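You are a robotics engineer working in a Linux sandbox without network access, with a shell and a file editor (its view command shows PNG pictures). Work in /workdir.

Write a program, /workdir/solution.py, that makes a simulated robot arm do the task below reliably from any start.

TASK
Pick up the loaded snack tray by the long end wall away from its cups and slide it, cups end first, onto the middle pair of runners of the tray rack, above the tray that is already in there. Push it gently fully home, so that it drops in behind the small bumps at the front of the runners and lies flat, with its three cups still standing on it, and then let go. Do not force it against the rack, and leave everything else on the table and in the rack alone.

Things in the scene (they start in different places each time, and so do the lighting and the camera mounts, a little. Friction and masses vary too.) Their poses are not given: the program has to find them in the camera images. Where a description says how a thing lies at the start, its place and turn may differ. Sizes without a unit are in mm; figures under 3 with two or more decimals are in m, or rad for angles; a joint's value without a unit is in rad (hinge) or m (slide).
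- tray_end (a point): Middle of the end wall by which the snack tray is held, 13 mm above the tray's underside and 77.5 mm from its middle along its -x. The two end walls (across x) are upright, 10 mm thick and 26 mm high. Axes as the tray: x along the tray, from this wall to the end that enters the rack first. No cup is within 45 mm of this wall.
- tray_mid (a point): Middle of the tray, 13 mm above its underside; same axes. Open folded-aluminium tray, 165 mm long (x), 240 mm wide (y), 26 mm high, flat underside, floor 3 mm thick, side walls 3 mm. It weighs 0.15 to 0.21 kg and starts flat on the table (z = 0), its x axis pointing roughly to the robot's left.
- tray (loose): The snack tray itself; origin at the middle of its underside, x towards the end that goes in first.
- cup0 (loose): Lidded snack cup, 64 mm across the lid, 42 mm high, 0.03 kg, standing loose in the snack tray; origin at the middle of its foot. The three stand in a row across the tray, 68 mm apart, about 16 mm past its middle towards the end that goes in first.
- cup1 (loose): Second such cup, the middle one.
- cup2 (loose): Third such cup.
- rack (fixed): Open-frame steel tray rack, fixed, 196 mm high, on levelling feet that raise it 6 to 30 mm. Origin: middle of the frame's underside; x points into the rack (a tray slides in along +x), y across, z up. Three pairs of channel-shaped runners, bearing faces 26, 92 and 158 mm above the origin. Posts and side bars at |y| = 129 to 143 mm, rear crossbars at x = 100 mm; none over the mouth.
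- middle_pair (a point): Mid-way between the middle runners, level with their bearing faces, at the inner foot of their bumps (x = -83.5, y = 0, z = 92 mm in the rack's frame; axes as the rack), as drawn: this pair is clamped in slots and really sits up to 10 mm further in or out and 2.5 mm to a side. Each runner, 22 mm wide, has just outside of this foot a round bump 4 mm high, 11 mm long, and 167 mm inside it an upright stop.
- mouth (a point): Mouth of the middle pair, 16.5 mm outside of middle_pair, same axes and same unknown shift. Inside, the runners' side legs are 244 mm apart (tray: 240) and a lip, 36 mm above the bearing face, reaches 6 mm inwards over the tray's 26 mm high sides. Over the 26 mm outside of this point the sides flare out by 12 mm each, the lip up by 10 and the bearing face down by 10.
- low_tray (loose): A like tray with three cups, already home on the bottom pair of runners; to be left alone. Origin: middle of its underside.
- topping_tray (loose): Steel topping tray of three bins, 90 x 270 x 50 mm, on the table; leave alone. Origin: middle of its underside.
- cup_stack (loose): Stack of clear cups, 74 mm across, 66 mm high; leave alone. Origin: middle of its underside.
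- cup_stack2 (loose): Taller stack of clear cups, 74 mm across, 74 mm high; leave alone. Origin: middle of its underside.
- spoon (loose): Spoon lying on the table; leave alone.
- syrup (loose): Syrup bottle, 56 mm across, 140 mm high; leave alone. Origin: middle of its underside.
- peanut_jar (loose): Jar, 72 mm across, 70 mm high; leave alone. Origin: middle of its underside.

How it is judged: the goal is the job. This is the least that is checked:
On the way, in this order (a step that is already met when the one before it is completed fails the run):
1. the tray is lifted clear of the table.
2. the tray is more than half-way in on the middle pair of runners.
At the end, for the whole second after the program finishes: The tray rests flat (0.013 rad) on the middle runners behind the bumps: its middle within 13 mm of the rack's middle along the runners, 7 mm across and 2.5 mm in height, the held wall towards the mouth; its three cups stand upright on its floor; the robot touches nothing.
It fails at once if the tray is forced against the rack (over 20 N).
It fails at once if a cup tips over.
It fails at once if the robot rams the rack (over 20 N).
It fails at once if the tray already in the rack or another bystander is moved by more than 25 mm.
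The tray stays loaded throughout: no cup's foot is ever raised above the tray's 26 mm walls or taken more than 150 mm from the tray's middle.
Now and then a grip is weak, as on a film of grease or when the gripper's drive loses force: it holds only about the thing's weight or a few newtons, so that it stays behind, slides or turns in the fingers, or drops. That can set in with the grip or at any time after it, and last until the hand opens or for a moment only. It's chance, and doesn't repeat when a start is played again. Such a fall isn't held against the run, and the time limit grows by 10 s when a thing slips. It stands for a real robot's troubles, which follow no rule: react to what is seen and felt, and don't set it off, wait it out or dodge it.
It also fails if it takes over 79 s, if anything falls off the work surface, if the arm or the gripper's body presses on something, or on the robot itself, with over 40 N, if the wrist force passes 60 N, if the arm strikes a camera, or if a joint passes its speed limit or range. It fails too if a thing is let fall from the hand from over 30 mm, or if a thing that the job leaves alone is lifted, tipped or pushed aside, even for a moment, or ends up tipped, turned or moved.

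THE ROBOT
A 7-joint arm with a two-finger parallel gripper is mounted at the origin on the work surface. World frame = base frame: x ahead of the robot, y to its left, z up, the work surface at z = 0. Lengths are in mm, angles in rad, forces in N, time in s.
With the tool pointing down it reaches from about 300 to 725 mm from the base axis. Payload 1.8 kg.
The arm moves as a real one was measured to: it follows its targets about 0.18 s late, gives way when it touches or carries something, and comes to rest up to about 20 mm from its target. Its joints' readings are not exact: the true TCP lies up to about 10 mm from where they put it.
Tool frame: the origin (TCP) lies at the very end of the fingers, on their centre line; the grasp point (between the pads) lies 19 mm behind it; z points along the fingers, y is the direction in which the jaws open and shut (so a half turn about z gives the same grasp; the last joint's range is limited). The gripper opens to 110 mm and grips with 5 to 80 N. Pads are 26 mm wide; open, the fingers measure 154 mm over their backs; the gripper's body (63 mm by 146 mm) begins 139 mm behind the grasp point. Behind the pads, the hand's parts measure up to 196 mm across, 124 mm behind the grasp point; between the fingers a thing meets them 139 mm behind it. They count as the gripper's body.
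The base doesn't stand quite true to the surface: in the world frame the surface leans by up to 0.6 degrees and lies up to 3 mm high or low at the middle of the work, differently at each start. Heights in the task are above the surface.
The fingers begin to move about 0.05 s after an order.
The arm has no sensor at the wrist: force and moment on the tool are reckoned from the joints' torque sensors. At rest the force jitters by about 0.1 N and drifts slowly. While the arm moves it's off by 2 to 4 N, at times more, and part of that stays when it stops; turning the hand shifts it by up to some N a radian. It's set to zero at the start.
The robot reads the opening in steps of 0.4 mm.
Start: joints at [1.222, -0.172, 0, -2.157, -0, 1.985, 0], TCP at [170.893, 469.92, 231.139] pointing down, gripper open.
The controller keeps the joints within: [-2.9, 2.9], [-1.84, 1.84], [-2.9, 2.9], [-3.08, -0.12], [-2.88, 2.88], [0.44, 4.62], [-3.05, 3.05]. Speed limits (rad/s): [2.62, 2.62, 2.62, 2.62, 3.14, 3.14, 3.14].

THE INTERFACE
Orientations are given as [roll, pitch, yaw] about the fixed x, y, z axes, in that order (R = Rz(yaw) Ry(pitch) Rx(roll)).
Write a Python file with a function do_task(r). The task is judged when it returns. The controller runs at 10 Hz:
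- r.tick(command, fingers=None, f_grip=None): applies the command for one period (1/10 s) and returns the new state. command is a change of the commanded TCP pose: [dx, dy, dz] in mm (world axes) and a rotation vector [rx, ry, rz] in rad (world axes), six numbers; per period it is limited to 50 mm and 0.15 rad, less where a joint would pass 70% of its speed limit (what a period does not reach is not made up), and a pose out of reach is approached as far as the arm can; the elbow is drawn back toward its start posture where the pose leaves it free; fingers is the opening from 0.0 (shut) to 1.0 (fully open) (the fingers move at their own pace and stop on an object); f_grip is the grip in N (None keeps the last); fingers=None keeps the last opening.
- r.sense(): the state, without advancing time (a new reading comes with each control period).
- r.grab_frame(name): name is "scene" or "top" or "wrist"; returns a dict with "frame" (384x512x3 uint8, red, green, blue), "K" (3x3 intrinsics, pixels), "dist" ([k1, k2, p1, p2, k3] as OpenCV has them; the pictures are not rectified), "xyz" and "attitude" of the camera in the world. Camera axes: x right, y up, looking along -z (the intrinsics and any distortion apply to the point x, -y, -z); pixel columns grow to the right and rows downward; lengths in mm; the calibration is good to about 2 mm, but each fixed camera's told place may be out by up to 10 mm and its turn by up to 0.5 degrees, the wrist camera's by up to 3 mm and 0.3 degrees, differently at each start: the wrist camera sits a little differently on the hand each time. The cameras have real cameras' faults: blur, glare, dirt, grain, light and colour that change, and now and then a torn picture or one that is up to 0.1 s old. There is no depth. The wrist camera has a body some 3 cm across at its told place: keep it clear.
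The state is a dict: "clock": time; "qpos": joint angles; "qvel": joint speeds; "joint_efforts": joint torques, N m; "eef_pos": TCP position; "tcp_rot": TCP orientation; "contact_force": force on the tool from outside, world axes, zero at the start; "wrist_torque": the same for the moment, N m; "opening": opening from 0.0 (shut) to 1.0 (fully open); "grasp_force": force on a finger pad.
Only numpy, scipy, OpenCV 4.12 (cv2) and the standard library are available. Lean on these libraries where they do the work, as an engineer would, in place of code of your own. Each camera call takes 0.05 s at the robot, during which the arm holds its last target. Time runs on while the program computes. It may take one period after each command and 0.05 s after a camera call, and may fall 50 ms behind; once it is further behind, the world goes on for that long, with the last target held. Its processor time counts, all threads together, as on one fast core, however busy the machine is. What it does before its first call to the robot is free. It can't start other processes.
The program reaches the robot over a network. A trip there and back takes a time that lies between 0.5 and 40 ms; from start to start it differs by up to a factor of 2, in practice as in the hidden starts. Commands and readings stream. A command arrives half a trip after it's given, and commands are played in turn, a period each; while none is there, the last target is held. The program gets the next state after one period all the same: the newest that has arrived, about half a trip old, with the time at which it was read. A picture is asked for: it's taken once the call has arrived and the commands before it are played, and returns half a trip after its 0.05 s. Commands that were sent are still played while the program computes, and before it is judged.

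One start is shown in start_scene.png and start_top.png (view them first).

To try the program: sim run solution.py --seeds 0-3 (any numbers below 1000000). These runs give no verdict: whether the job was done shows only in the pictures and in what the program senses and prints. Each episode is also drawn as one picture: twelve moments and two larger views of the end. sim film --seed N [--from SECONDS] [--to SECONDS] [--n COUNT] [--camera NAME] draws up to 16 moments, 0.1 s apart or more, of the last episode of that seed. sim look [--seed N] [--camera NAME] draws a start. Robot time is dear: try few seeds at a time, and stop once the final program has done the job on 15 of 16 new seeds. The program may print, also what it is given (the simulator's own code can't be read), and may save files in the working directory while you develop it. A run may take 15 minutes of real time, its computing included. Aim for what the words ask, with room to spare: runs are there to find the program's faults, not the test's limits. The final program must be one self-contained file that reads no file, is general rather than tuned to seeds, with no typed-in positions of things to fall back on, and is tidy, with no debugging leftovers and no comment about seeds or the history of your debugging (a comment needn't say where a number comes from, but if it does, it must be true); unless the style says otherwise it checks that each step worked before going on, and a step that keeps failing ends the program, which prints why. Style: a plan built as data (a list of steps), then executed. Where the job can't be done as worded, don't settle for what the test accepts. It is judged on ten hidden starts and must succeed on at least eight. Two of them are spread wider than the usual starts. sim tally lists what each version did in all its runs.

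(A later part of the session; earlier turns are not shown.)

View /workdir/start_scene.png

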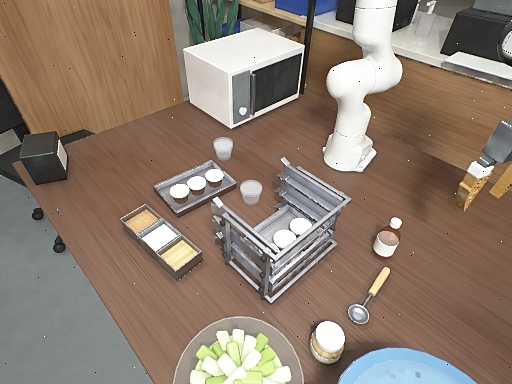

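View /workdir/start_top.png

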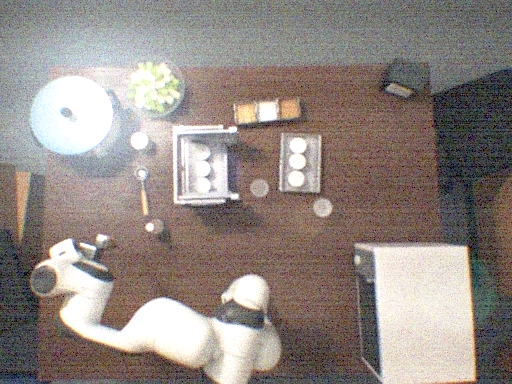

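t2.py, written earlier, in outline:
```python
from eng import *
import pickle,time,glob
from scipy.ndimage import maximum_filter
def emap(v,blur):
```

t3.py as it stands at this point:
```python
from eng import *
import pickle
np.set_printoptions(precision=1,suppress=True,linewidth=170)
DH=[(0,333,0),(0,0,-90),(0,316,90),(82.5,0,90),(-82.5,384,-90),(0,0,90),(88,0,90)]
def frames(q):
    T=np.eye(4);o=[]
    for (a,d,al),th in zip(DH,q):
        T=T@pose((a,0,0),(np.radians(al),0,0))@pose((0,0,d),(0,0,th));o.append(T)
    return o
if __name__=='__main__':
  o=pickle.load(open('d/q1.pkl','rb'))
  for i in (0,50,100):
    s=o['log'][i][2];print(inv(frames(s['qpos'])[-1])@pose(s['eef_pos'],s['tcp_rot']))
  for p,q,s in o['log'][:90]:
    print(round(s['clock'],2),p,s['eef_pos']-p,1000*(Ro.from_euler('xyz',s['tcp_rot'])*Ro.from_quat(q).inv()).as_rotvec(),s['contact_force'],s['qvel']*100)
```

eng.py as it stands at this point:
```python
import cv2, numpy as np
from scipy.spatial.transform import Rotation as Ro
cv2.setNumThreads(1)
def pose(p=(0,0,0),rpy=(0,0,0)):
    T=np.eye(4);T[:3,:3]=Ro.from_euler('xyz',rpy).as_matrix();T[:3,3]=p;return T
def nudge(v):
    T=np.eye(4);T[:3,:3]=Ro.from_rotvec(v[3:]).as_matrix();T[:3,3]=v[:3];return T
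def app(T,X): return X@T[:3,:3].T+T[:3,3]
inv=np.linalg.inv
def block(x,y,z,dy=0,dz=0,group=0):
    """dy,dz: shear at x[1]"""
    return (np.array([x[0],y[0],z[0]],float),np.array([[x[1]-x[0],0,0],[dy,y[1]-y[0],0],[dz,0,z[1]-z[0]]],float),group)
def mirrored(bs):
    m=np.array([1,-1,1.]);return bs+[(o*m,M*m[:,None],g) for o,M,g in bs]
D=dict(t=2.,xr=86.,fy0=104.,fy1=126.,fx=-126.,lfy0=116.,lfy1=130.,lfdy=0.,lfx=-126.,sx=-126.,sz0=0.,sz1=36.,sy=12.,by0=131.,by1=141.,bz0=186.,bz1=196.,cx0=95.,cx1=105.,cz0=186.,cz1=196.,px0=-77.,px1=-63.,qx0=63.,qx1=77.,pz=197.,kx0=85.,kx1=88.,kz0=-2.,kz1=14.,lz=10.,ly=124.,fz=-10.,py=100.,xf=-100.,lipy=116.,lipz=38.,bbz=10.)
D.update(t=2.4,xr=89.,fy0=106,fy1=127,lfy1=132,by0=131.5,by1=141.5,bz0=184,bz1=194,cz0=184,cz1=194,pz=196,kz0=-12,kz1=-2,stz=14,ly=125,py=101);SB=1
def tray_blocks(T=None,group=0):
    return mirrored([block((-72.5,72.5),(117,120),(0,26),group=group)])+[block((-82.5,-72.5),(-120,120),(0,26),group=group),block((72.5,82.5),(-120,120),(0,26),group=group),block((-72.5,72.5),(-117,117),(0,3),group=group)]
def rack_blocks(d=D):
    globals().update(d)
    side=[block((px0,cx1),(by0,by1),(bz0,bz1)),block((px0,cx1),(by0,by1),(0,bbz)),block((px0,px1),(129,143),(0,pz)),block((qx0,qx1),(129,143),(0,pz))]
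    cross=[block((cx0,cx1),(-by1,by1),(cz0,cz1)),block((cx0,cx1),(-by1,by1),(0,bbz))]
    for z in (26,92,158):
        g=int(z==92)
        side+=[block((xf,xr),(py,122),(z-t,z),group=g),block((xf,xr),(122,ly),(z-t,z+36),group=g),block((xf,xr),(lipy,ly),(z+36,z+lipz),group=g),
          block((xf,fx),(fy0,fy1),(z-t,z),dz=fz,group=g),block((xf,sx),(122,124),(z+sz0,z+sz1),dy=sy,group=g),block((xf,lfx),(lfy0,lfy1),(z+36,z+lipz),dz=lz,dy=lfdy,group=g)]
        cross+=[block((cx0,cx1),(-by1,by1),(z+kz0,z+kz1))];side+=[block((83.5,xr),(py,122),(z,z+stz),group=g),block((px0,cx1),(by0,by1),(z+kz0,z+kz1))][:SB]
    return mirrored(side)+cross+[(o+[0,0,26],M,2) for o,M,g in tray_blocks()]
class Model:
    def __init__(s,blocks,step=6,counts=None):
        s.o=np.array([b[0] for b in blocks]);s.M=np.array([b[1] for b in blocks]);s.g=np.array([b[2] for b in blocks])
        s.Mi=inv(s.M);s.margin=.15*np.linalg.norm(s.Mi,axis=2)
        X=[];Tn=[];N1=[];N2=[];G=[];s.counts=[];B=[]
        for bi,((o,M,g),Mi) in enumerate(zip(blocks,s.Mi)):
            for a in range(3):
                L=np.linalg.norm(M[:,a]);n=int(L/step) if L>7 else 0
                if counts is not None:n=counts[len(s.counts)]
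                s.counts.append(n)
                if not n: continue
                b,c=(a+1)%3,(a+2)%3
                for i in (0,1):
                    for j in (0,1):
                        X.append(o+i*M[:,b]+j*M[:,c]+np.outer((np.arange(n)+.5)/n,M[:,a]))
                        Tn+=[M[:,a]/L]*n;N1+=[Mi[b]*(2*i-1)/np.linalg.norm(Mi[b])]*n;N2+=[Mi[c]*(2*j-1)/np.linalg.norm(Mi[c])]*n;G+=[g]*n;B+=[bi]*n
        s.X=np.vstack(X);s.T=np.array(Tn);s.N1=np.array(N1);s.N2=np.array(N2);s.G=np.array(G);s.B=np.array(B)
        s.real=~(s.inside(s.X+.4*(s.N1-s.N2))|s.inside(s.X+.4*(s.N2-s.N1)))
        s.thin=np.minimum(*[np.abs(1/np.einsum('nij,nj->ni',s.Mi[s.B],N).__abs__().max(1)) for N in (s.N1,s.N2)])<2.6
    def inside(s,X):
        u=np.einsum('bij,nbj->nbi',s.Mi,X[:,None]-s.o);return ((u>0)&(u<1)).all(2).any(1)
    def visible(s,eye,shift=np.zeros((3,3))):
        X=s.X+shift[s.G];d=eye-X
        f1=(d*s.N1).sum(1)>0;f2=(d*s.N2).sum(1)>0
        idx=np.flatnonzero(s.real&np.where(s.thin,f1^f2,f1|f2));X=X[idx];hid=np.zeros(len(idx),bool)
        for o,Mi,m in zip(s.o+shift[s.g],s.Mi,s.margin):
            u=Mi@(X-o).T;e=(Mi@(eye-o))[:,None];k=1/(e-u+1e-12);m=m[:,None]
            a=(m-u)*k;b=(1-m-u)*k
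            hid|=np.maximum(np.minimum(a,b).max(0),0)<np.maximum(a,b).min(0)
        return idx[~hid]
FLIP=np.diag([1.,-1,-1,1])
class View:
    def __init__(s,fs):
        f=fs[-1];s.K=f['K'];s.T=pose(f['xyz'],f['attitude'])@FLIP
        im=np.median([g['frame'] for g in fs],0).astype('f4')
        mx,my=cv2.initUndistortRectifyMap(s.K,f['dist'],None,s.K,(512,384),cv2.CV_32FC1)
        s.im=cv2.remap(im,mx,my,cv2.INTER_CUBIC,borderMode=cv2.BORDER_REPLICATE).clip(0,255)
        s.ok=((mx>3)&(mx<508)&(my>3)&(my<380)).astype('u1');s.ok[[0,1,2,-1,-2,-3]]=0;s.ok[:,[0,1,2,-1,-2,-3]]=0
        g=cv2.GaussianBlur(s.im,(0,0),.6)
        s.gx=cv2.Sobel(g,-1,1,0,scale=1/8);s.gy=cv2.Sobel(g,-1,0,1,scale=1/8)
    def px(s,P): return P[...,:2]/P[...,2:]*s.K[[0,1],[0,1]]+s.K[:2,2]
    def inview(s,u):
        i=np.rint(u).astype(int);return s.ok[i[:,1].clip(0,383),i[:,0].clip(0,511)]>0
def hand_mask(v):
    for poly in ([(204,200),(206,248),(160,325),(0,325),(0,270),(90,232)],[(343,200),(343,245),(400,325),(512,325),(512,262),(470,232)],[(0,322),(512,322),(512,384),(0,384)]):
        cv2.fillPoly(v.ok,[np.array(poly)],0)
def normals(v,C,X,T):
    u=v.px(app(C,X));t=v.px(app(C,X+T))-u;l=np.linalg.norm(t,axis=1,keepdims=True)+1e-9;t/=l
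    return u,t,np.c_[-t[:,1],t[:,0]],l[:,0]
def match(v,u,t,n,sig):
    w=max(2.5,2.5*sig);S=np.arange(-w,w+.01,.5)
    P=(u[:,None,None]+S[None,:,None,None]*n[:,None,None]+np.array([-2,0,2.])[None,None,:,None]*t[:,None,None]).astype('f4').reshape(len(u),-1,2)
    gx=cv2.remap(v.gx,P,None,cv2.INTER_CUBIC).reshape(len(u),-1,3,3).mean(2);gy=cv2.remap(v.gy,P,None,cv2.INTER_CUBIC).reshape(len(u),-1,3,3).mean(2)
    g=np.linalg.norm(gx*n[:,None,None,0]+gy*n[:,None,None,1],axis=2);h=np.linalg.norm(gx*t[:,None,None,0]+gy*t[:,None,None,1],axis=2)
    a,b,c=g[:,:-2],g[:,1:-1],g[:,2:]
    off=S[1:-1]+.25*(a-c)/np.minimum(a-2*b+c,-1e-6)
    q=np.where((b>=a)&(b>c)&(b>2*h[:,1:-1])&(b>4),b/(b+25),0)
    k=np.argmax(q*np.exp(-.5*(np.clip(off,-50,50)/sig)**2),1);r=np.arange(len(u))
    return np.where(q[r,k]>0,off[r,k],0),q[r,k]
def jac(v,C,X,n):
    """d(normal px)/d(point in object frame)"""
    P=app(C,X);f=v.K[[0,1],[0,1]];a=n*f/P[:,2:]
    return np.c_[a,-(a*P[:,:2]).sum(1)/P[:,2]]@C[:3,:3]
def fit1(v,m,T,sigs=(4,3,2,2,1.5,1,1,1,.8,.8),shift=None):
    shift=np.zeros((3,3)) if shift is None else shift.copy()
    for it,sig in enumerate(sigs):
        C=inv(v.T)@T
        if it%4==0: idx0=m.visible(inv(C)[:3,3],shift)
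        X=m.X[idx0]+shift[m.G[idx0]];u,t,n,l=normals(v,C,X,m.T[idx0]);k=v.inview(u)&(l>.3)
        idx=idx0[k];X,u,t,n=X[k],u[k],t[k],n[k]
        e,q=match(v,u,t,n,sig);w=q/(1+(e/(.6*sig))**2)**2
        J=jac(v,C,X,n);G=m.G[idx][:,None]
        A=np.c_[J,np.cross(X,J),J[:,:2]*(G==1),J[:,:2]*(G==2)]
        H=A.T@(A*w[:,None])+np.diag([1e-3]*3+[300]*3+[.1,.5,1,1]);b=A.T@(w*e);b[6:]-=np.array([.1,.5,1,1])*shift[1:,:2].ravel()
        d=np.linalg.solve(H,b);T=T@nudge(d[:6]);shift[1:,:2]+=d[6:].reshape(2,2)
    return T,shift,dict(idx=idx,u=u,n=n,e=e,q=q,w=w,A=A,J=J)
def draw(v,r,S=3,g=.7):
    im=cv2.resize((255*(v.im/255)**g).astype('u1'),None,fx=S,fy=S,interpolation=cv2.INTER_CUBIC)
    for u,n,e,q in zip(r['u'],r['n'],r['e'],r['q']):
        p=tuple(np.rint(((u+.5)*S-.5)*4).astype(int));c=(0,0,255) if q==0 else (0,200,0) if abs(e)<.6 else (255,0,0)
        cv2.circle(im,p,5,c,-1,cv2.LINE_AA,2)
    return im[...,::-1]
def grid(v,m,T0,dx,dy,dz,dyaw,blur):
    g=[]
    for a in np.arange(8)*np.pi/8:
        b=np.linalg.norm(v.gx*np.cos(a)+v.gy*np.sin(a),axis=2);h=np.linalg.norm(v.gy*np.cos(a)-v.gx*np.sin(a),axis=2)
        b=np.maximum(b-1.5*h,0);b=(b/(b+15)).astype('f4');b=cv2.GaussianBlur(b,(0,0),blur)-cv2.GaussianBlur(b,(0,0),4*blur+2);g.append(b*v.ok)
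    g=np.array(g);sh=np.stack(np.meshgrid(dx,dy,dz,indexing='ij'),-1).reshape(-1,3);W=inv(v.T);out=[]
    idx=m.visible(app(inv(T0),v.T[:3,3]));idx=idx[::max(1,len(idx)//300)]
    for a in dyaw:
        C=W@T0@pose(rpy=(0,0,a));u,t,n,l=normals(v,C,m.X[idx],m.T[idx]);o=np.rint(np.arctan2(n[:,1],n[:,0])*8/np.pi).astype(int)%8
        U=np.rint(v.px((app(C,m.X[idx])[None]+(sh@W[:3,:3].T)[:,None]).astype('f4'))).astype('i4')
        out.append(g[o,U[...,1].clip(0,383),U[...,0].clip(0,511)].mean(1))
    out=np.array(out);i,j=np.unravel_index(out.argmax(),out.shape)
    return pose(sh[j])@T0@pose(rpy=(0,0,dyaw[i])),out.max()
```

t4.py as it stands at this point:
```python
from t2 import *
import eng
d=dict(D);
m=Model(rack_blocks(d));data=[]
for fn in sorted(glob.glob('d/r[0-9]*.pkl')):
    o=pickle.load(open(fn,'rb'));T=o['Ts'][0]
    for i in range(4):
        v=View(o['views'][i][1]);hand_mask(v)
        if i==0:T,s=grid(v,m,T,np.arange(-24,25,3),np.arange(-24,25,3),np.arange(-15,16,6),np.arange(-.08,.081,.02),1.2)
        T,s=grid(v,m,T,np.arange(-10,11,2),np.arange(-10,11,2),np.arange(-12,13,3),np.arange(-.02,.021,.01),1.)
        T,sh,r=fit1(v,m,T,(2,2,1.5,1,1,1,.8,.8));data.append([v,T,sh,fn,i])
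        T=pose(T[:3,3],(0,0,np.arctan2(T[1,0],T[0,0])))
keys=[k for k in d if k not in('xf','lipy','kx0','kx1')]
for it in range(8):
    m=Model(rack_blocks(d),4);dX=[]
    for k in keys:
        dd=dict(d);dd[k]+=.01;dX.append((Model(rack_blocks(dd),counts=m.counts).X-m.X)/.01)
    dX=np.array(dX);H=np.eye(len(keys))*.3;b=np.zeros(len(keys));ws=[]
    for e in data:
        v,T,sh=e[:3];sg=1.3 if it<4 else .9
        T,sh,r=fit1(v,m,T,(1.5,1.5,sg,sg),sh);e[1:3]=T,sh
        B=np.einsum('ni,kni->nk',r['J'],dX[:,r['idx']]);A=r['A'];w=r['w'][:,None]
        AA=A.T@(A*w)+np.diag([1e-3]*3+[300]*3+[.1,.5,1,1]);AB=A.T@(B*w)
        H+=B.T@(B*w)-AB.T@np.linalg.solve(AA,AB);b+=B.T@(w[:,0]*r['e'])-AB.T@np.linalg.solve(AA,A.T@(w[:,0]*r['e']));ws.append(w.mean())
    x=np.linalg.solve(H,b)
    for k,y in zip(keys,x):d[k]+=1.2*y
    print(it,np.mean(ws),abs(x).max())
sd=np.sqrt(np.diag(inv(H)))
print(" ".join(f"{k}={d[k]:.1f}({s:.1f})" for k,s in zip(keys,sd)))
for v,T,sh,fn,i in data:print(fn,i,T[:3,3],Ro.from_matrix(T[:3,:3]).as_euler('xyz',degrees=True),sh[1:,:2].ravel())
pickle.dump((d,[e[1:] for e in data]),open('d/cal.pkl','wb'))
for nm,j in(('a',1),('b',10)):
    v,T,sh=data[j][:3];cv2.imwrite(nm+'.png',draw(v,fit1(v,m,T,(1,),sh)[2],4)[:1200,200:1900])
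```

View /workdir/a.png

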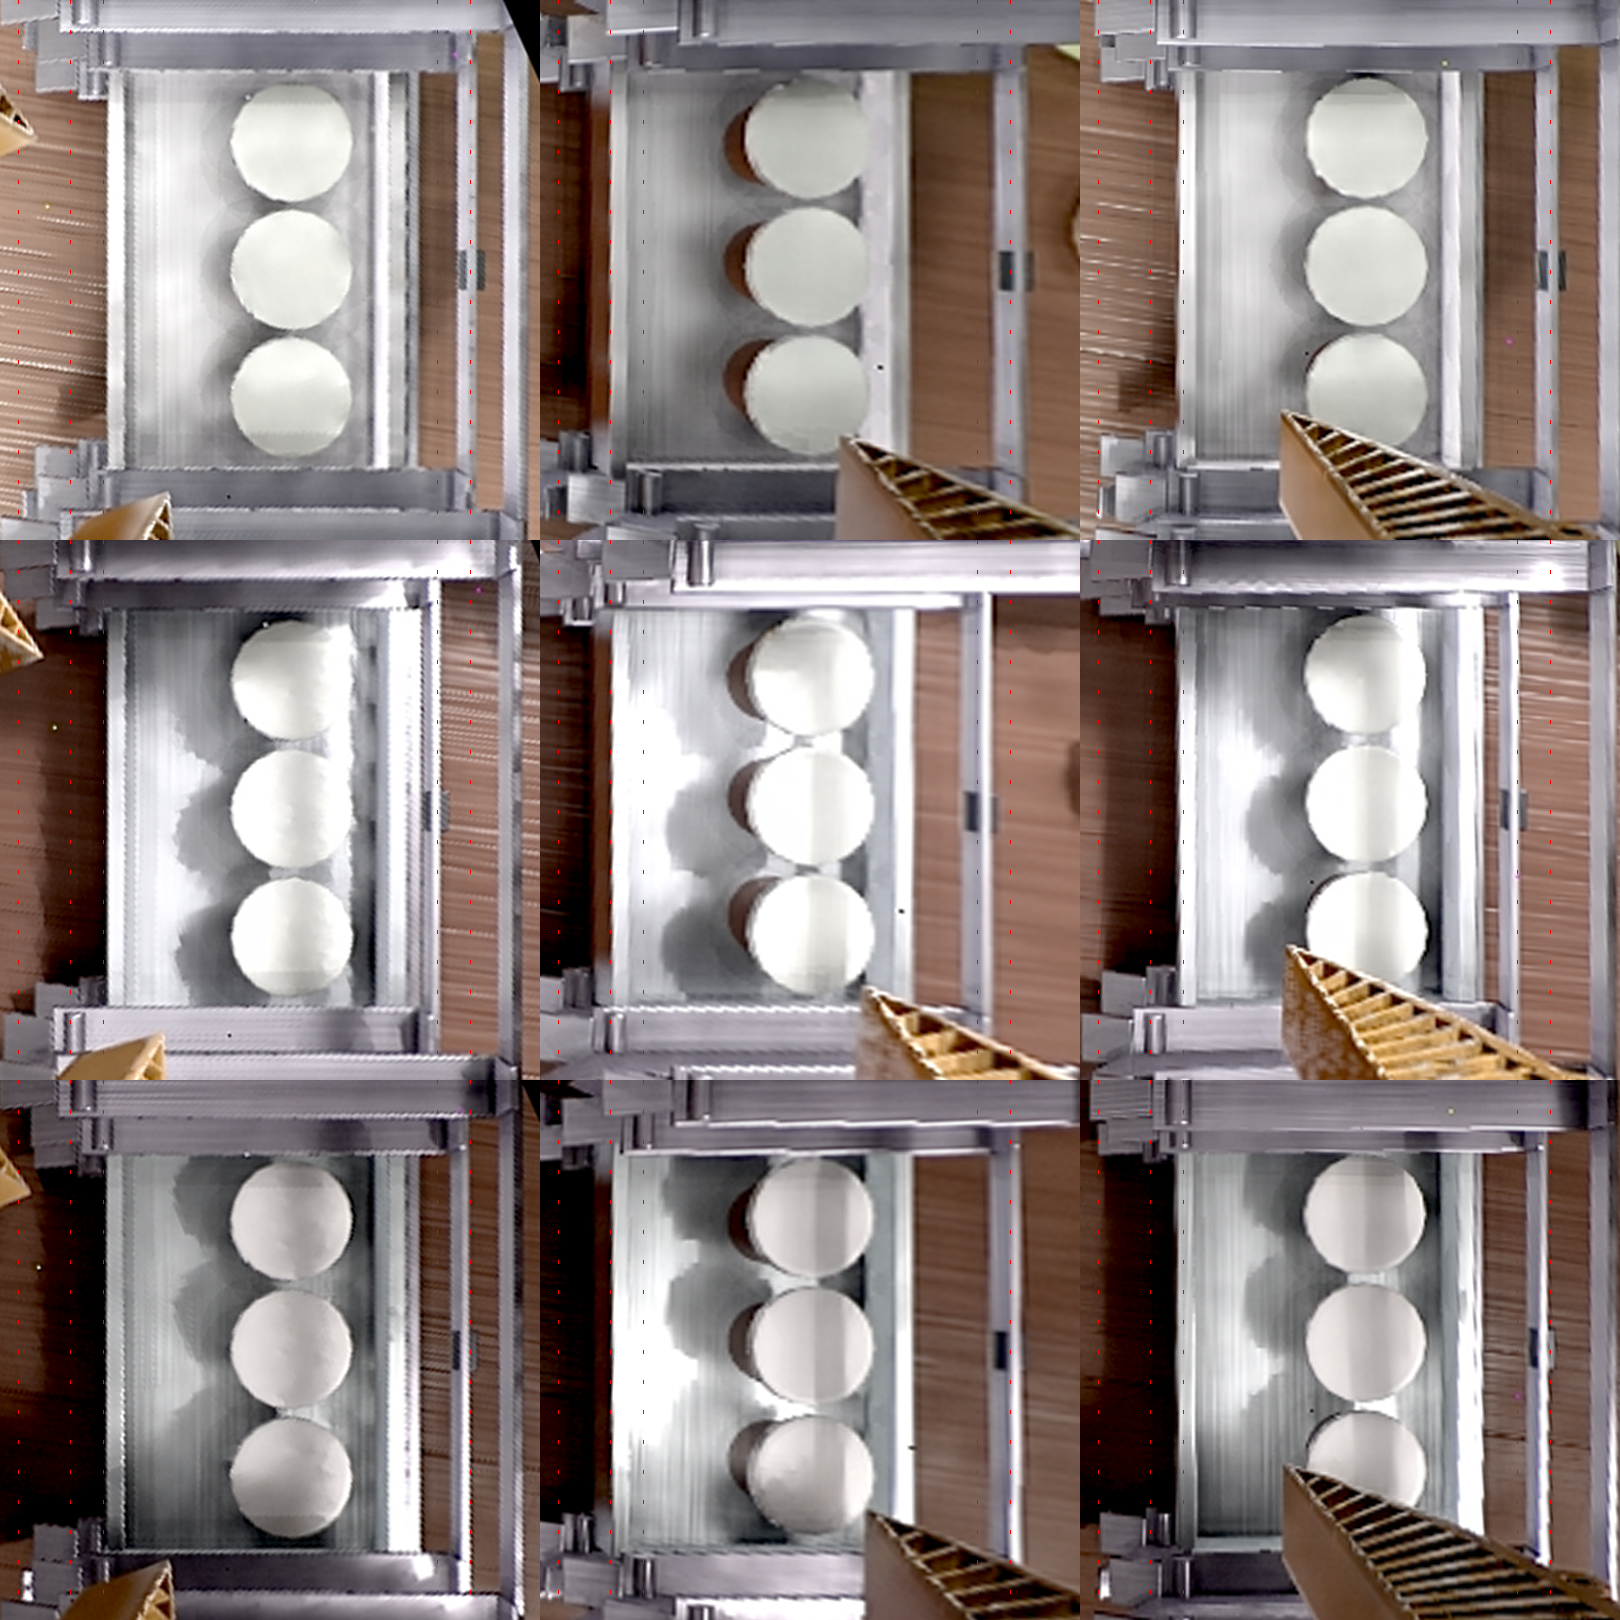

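```bash
cd /workdir; export OMP_NUM_THREADS=1 OPENBLAS_NUM_THREADS=1
python3 - <<'E'
s=open('eng.py').read()
s=s.replace("cross+=[block((cx0,cx1),(-by1,by1),(z+kz0,z+kz1))]","cross+=[block((kx0,kx1),(-122,122),(z+kz0,z+kz1),group=g)]").replace("kz0=-12,kz1=-2,","kx0=85,kx1=88.5,kz0=0,kz1=12,").replace("py=101","py=100")
open('eng.py','w').write(s)
s=open('t4.py').read()
s=s.replace("'kx0','kx1'","'bbz'").replace("keys=[","""for j in range(0,len(data),4):
    sc=[];xs=np.arange(-12,12.1,.5)
    for x in xs:
        s=0
        for v,T,*_ in data[j:j+4]:
            sh=np.zeros((3,3));sh[1,0]=x;C=inv(v.T)@T;idx=m.visible(inv(C)[:3,3],sh);idx=idx[(m.G[idx]==1)&(abs(m.T[idx,0])<.5)]
            u,t,n,l=normals(v,C,m.X[idx]+sh[1],m.T[idx]);k=v.inview(u);e,q=match(v,u[k],t[k],n[k],1);s+=(q*np.exp(-e*e)).mean()
        sc.append(s)
    x=xs[np.argmax(sc)];print(x,np.round(sc,1))
    for e in data[j:j+4]:e[2]=np.zeros((3,3));e[2][1,0]=x
keys=[""",1)
open('t4.py','w').write(s)
s=open('eng.py').read().replace("[.1,.5,1,1]","[.005,.2,1,1]");open('eng.py','w').write(s)
E
python3 t4.py
```

View /workdir/a.png

```text
8.5 [0.5 0.6 0.6 0.6 0.5 0.4 0.4 0.4 0.4 0.4 0.5 0.5 0.5 0.5 0.5 0.5 0.5 0.6 0.6 0.6 0.6 0.5 0.5 0.5 0.7 0.8 0.9 0.9 0.9 0.9 0.9 0.9 0.9 0.9 1.  1.  1.
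 1.  1.2 1.4 1.7 1.8 1.6 1.3 0.9 0.8 0.8 0.7 0.8]
-8.5 [1.2 1.4 1.5 1.6 1.6 1.6 1.7 1.8 1.8 1.6 1.3 1.1 1.  0.9 1.  1.1 1.1 1.  0.9 0.8 0.7 0.7 0.8 0.8 0.9 0.9 0.8 0.7 0.5 0.5 0.6 0.6 0.7 0.7 0.6 0.6 0.5
 0.5 0.4 0.4 0.2 0.2 0.3 0.3 0.4 0.4 0.4 0.2 0.3]
-5.0 [1.  0.9 0.9 0.9 1.  1.1 1.3 1.4 1.4 1.3 1.1 1.1 1.4 1.7 1.8 1.7 1.4 1.  0.8 0.8 0.9 1.  1.2 1.2 1.2 1.1 0.9 0.8 0.7 0.7 0.7 0.7 0.8 0.8 0.7 0.7 0.6
 0.7 0.7 0.6 0.5 0.5 0.4 0.4 0.5 0.5 0.2 0.3 0.5]
6.0 [0.5 0.7 0.8 0.8 0.9 0.9 0.8 0.7 0.7 0.6 0.7 0.8 0.8 0.7 0.6 0.6 0.6 0.6 0.7 0.7 0.8 0.9 0.9 1.  0.9 0.8 0.8 0.9 1.  1.2 1.3 1.3 1.3 1.4 1.7 1.9 1.9
 1.8 1.5 1.2 1.  1.  1.1 1.2 1.2 1.3 1.2 1.1 0.8]
0.5 [0.7 0.9 0.9 0.9 0.8 0.7 0.7 0.7 0.8 0.9 1.  1.  0.9 0.8 0.8 0.8 0.9 1.  1.1 1.1 1.1 1.1 1.2 1.4 1.6 1.7 1.5 1.2 1.  0.8 0.8 1.  1.  1.1 1.  1.  0.9
 0.8 0.7 0.7 0.7 0.7 0.8 0.5 0.5 0.6 0.6 0.3 0.6]
2.5 [0.4 0.3 0.3 0.4 0.5 0.6 0.6 0.7 0.6 0.5 0.5 0.5 0.5 0.5 0.5 0.5 0.4 0.4 0.4 0.5 0.4 0.4 0.3 0.3 0.3 0.4 0.6 0.7 0.8 0.8 0.8 0.7 0.6 0.5 0.4 0.5 0.6
 0.7 0.6 0.5 0.4 0.4 0.4 0.4 0.4 0.4 0.5 0.6 0.7]
0 0.38588614585810393 1.759220560123035
1 0.4123336558286697 0.9594079726827509
2 0.4210158794688441 0.48230577720004897
3 0.4233056879775634 0.59428607311032
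4 0.3692900657163347 0.3165225053376883
5 0.36827758740728406 0.20419896590709652
6 0.36892436311173027 0.14831774438075876
7 0.3693132192356212 0.12505539674995803
t=1.4(0.4) xr=89.0(0.2) fy0=106.1(0.1) fy1=129.1(0.2) fx=-126.6(0.1) lfy0=115.8(0.1) lfy1=131.7(0.2) lfdy=0.1(0.3) lfx=-126.2(0.2) sx=-127.5(0.2) sz0=-1.1(0.5) sz1=35.0(0.8) sy=12.8(0.2) by0=131.6(0.1) by1=141.4(0.1) bz0=182.1(0.4) bz1=193.6(0.3) cx0=94.3(0.2) cx1=104.1(0.1) cz0=183.9(0.2) cz1=194.3(0.2) px0=-77.2(0.2) px1=-63.4(0.3) qx0=65.5(0.4) qx1=78.7(0.5) pz=195.6(0.2) kx0=85.9(0.2) kx1=89.6(0.2) kz0=-4.3(0.3) kz1=8.5(0.3) lz=10.5(0.4) ly=124.8(0.1) fz=-9.7(0.5) py=99.7(0.1) lipz=37.2(0.3) stz=10.3(0.3)
d/r267440.pkl 0 [601.95  98.77  25.5 ] [-0.57  0.35 79.53] [ 8.39  0.67 -0.08 -0.  ]
d/r267440.pkl 1 [599.81  98.76  22.97] [-0.23  0.82 79.68] [ 8.77  0.52 -0.82  0.  ]
d/r267440.pkl 2 [597.02  95.55  19.99] [ 0.5   1.08 79.69] [ 8.75 -0.06 -1.02 -0.  ]
d/r267440.pkl 3 [602.42  97.14  24.13] [-0.55  0.6  79.7 ] [ 8.79 -0.29 -0.94 -0.  ]
d/r267491.pkl 0 [607.67 114.03  13.3 ] [-1.74  0.43 81.07] [-11.27  -1.13   0.46   0.  ]
d/r267491.pkl 1 [605.11 113.24  10.89] [-1.18  0.61 81.25] [-8.07 -0.8  -0.42  0.  ]
d/r267491.pkl 2 [602.25 110.95   7.28] [-0.45  0.6  81.31] [-8.23 -1.78 -0.9   0.  ]
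d/r267491.pkl 3 [608.31 113.7   12.04] [-1.53  0.22 81.28] [-8.27 -0.99 -0.5   0.  ]
d/r268153.pkl 0 [591.3   98.13  24.68] [-1.19  0.17 89.92] [-7.64 -1.32 -0.61 -0.  ]
d/r268153.pkl 1 [591.35  96.91  21.78] [-0.78  0.44 90.06] [-4.76 -0.81 -0.38 -0.  ]
d/r268153.pkl 2 [585.95  95.11  17.91] [ 0.19  0.65 90.15] [-4.7  -1.13 -0.88 -0.  ]
d/r268153.pkl 3 [591.91  97.38  22.79] [-1.02  0.44 90.15] [-4.8  -1.02 -0.56  0.  ]
d/r268396.pkl 0 [569.85  42.77   9.99] [-1.    0.98 79.38] [3.85 1.69 1.5  0.  ]
d/r268396.pkl 1 [567.34  48.07   7.92] [-0.5   0.3  79.61] [ 6.05 -0.48 -0.46  0.  ]
d/r268396.pkl 2 [563.61  42.25   3.97] [ 0.27  0.55 79.65] [ 6.2  -1.2  -0.52 -0.  ]
d/r268396.pkl 3 [570.14  44.28   8.31] [-0.84  0.2  79.68] [ 6.05 -0.65 -0.38 -0.  ]
d/r269431.pkl 0 [555.71 173.11  18.39] [-0.65  0.01 80.9 ] [ 0.42 -0.65 -0.02 -0.  ]
d/r269431.pkl 1 [552.14 168.88  16.06] [-0.16  0.66 81.08] [ 0.21 -0.23 -0.15 -0.  ]
d/r269431.pkl 2 [550.73 167.08  13.77] [ 0.43  0.94 81.11] [ 0.32 -0.49 -0.65  0.  ]
d/r269431.pkl 3 [555.85 170.75  17.22] [-0.43  0.41 81.14] [ 0.24 -0.17  0.01  0.  ]
d/r278800.pkl 0 [549.15  91.17  34.4 ] [-1.    0.08 95.67] [ 5.81 -0.63  1.89 -0.  ]
d/r278800.pkl 1 [547.19  91.04  31.19] [-0.25  0.41 96.01] [ 2.58 -0.22 -0.56  0.  ]
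d/r278800.pkl 2 [542.92  89.15  28.35] [ 0.37  0.45 95.95] [ 3.12 -0.09 -0.78 -0.  ]
d/r278800.pkl 3 [548.65  92.84  33.03] [-0.72  0.08 95.98] [ 2.35 -0.56 -0.43  0.  ]
```

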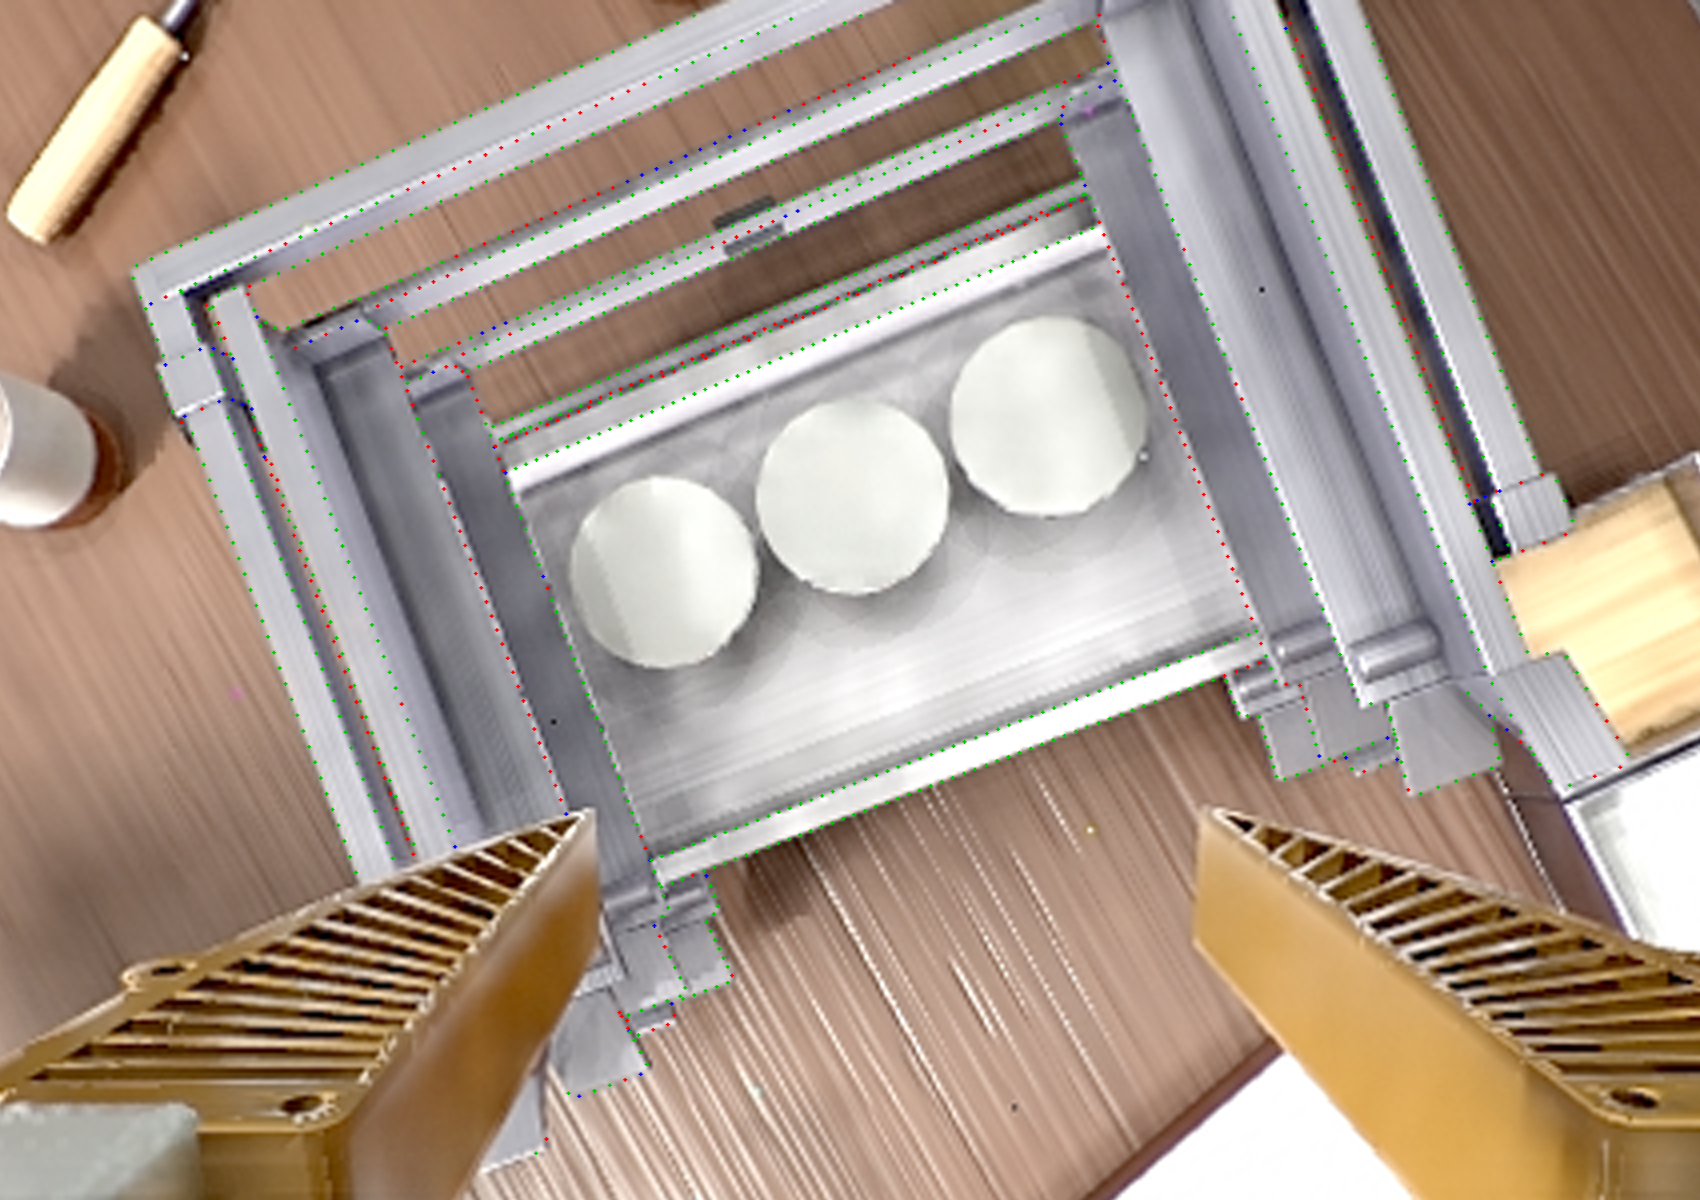

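```bash
cd /workdir; export OMP_NUM_THREADS=1 OPENBLAS_NUM_THREADS=1
cat > t6.py <<'E'
from t2 import *
from t3 import frames
np.set_printoptions(precision=2,suppress=True,linewidth=170)
d,data=pickle.load(open('d/cal.pkl','rb'));m=Model(rack_blocks(d),4);mt=Model(tray_blocks(),3)
obs={}
for T,sh,fn,i in data:
    o=pickle.load(open(fn,'rb'));v=View(o['views'][i][1]);hand_mask(v)
    if i==0:sh=[e for e in data if e[2]==fn][3][1]
    T,sh,r=fit1(v,m,T,(1.5,1,1,1),sh);A=r['A'][:,:6];H=A.T@(A*r['w'][:,None])
    obs.setdefault(fn,[]).append((0,o['views'][i][0],v.T,T,H))
    if i==3:
        T=o['Ts'][1]
        for j in (4,5):
            v=View(o['views'][j][1]);hand_mask(v)
            if j==5:cv2.fillPoly(v.ok,[np.array([(250,200),(300,200),(512,300),(512,384),(0,384),(0,300)])],0)
            T,s=grid(v,mt,T,np.arange(-20,21,2),np.arange(-20,21,2),np.arange(-12,13,4),np.arange(-.06,.061,.02),1.)
            T,sh,r=fit1(v,mt,T,(3,2,2,1.5,1,1,1,.8,.8));A=r['A'][:,:6];H=A.T@(A*r['w'][:,None])
            print(fn,j,T[:3,3],Ro.from_matrix(T[:3,:3]).as_euler('xyz',degrees=True),r['w'].mean())
            obs[fn].append((1,o['views'][j][0],v.T,T,H))
            if fn=='d/r267491.pkl':cv2.imwrite('ab'[j-4]+'.png',draw(v,r,4)[:1400,300:1600])
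            T=pose(T[:3,3],(0,0,np.arctan2(T[1,0],T[0,0])))
pickle.dump(obs,open('d/obs.pkl','wb'))
E
python3 t6.py
cat > t7.py <<'E'
from eng import *
from t3 import frames
import pickle
from scipy.optimize import least_squares
np.set_printoptions(precision=2,suppress=True,linewidth=170)
obs=pickle.load(open('d/obs.pkl','rb'))
def log(T):return np.r_[T[:3,3],Ro.from_matrix(T[:3,:3]).as_rotvec()]
for fn,ob in obs.items():
    def res(x,show=False):
        out=[x[:7]/.02,x[7:10]/1.5,x[10:13]/.003]
        for k,s,C,T,H in ob:
            q=s['qpos'];F=frames(q)[-1];Ct=frames(q+x[:7])[-1]@inv(F)@C@nudge(x[7:13])
            T0=[e for e in ob if e[0]==k][0][3]@nudge(x[13+6*k:19+6*k])
            e=log(inv(T)@C@inv(Ct)@T0);L=np.linalg.cholesky(H).T*.3;out.append(L@e)
            if show:print('   ',e[:3],np.degrees(e[3:]))
        if show:print('   poses',[(lambda T:(T[2,3].round(1),Ro.from_matrix(T[:3,:3]).as_euler('xyz',degrees=True)[:2]))([e for e in ob if e[0]==k][0][3]@nudge(x[13+6*k:19+6*k])) for k in(0,1)])
        return np.concatenate(out)
    r=least_squares(res,np.zeros(25),x_scale='jac');print(fn,r.cost,r.x[:7]*1000,r.x[7:10],r.x[10:13]*1000);res(r.x,True)
for k,s,*_ in ob:print(s['qpos'],s['joint_efforts'])
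E
python3 t7.py
```

View /workdir/b.png

```text
d/r267440.pkl 4 [ 564.08 -238.75    2.86] [  0.15   1.21 101.67] 0.5500415221780937
d/r267440.pkl 5 [ 565.25 -234.9     0.9 ] [  0.43   0.4  102.01] 0.46801090284666447
d/r267491.pkl 4 [ 503.55 -236.91   -0.45] [-0.61  0.93 93.41] 0.5599502863701896
d/r267491.pkl 5 [ 505.05 -233.2    -2.77] [-0.72 -1.06 93.82] 0.43340998181144735
d/r268153.pkl 4 [ 484.12 -319.45   -1.95] [ 0.27  0.88 96.69] 0.37891830218098177
d/r268153.pkl 5 [ 486.93 -324.76   -3.55] [-0.57  0.5  96.77] 0.418769977149042
d/r268396.pkl 4 [ 543.17 -237.77   -1.99] [ -0.16   0.99 108.85] 0.5862053452907781
d/r268396.pkl 5 [ 543.85 -233.84   -2.83] [ -0.14   1.   109.04] 0.4725879958583139
d/r269431.pkl 4 [ 609.2  -239.55    2.7 ] [ -0.7    0.9  101.39] 0.44422975333281556
d/r269431.pkl 5 [ 611.51 -245.77    0.29] [  0.36   1.28 101.75] 0.40530149468991256
d/r278800.pkl 4 [ 569.46 -290.84    6.57] [-0.77  0.37 71.35] 0.35826052099147565
d/r278800.pkl 5 [ 572.8  -289.63    4.35] [-0.46  0.07 71.5 ] 0.3850402011299083
d/r267440.pkl 2.569430442108493 [  0.     6.54  -6.    -3.66  12.07  -6.59 -26.98] [-0.26  0.52 -0.42] [ 0.31  0.54 -0.42]
    [ 0.02 -0.   -0.36] [ 0.02 -0.   -0.  ]
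    [-0.01  0.17  0.29] [ 0.07 -0.09 -0.  ]
    [ 0.18 -0.18 -0.14] [-0.07 -0.11  0.01]
    [ 0.04  0.08 -0.38] [ 0.05  0.15 -0.01]
    [ 0.02  0.02 -0.25] [0.13 0.11 0.04]
    [-0.16  0.18  0.82] [-0.18  0.82 -0.13]
   poses [(np.float64(19.2), array([0.5 , 0.16])), (np.float64(-3.1), array([0.65, 0.27]))]
d/r267491.pkl 2.549186851515218 [  0.     1.59  -2.82 -10.67  11.99  -5.88 -29.19] [-0.13  0.08 -0.18] [ 1.07  1.24 -0.39]
    [ 0.22  0.25 -0.13] [ 0.11 -0.13 -0.  ]
    [0.18 0.04 0.01] [ 0.02 -0.11  0.02]
    [-0.34 -0.18  0.21] [-0.07  0.1   0.01]
    [-0.05  0.06 -0.22] [ 0.02  0.13 -0.02]
    [0.14 0.04 0.08] [-0.23 -0.51  0.02]
    [-0.16  0.14  0.99] [-0.15  1.41 -0.14]
   poses [(np.float64(6.3), array([-0.49, -0.18])), (np.float64(-6.5), array([-0.39, -0.63]))]
d/r268153.pkl 34.272165257214546 [  0.     0.66  65.08 -17.14   7.08  10.36 -13.19] [-1.38 -1.04  2.  ] [0.12 2.96 0.67]
    [ 0.37  0.67 -0.74] [ 0.22 -0.08 -0.04]
    [-0.36  0.48  0.23] [0.19 0.17 0.12]
    [-0.1  -0.86  0.2 ] [-0.43  0.11  0.18]
    [ 0.35  0.42 -0.45] [ 0.24 -0.12 -0.17]
    [-1.79 -1.33  1.1 ] [ 0.02  1.42 -0.68]
    [1.01 1.43 1.9 ] [ 1.52  2.57 -0.41]
   poses [(np.float64(13.6), array([-0.44, -0.17])), (np.float64(-10.8), array([0.23, 1.78]))]
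d/r268396.pkl 7.461919184157958 [  0.    -6.16  -2.74 -12.81  12.01  -2.09 -30.07] [-0.72  1.61  0.08] [-2.97 -1.13 -0.65]
    [ 0.86 -0.23  0.22] [-0.08 -0.59 -0.  ]
    [-0.23  0.08  0.12] [0.03 0.1  0.01]
    [ 0.1  -0.28 -0.29] [-0.05  0.09  0.  ]
    [-0.14  0.06 -0.31] [ 0.01  0.26 -0.05]
    [0.1  0.14 0.05] [-0.09 -0.31  0.02]
    [ 0.08 -0.28 -0.69] [-0.2  -0.42  0.01]
   poses [(np.float64(7.1), array([-0.18, -0.32])), (np.float64(-4.2), array([-0.26, -0.24]))]
d/r269431.pkl 51.4921852635154 [  0.    18.44  15.49 -38.55  10.24  20.19   4.72] [-0.16 -0.84  2.59] [-0.46  8.35  1.76]
    [ 0.46  1.79 -2.16] [ 0.68 -0.04 -0.1 ]
    [ 0.13  1.06 -0.2 ] [ 0.49 -0.02  0.16]
    [-1.2  -1.47  1.71] [-0.7  -0.01  0.21]
    [-0.33  0.56 -0.05] [ 0.25  0.17 -0.14]
    [-3.13 -0.34 -0.96] [ 0.04  4.32 -0.63]
    [ 1.89  0.23 -0.11] [-0.8   4.16 -0.82]
   poses [(np.float64(-13.5), array([1.97, 1.2 ])), (np.float64(-29.8), array([0.73, 4.01]))]
d/r278800.pkl 8.557045148785749 [  0.   -12.76  10.6  -15.62  11.25   1.82 -21.9 ] [-0.6  -0.27  1.09] [ 1.44  0.62 -0.21]
    [ 0.06  0.92 -0.43] [0.31 0.15 0.04]
    [-0.19 -0.12  0.33] [-0.08  0.05 -0.04]
    [ 0.48 -0.12 -0.17] [-0.1  -0.18  0.13]
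    [ 0.08  0.13 -0.37] [ 0.16  0.01 -0.07]
    [-0.44 -1.11  1.03] [ 0.58  1.04 -0.11]
    [-0.11  0.97  1.63] [ 0.35  1.35 -0.05]
   poses [(np.float64(32.2), array([-0.71, -0.47])), (np.float64(6.9), array([-0.35,  0.62]))]
[ 0.53 -0.16 -0.33 -1.72 -0.06  1.59  0.09] [  0.89 -26.51   4.01  26.38   2.6    1.3   -0.14]
[ 0.25 -0.03 -0.34 -1.89  0.18  1.79 -1.43] [ -1.46 -31.28   0.31  26.65   1.68   3.68  -0.48]
[-0.15  0.08 -0.28 -1.69  0.4   1.54 -0.6 ] [  0.15 -35.15   1.    25.51   2.67  -0.16   0.28]
[-0.07 -0.08  0.01 -1.91  0.02  1.81 -0.19] [  1.09 -32.41   0.71  23.89   0.63   2.45   0.3 ]
[-0.34  0.15 -0.16 -1.7   0.01  1.85 -0.19] [  0.76 -39.     1.48  25.49   1.83   1.13  -0.5 ]
[-0.48  0.38 -0.11 -1.77  0.03  2.13 -0.28] [  1.02 -45.99   1.47  23.22   1.36   2.06  -0.62]
```

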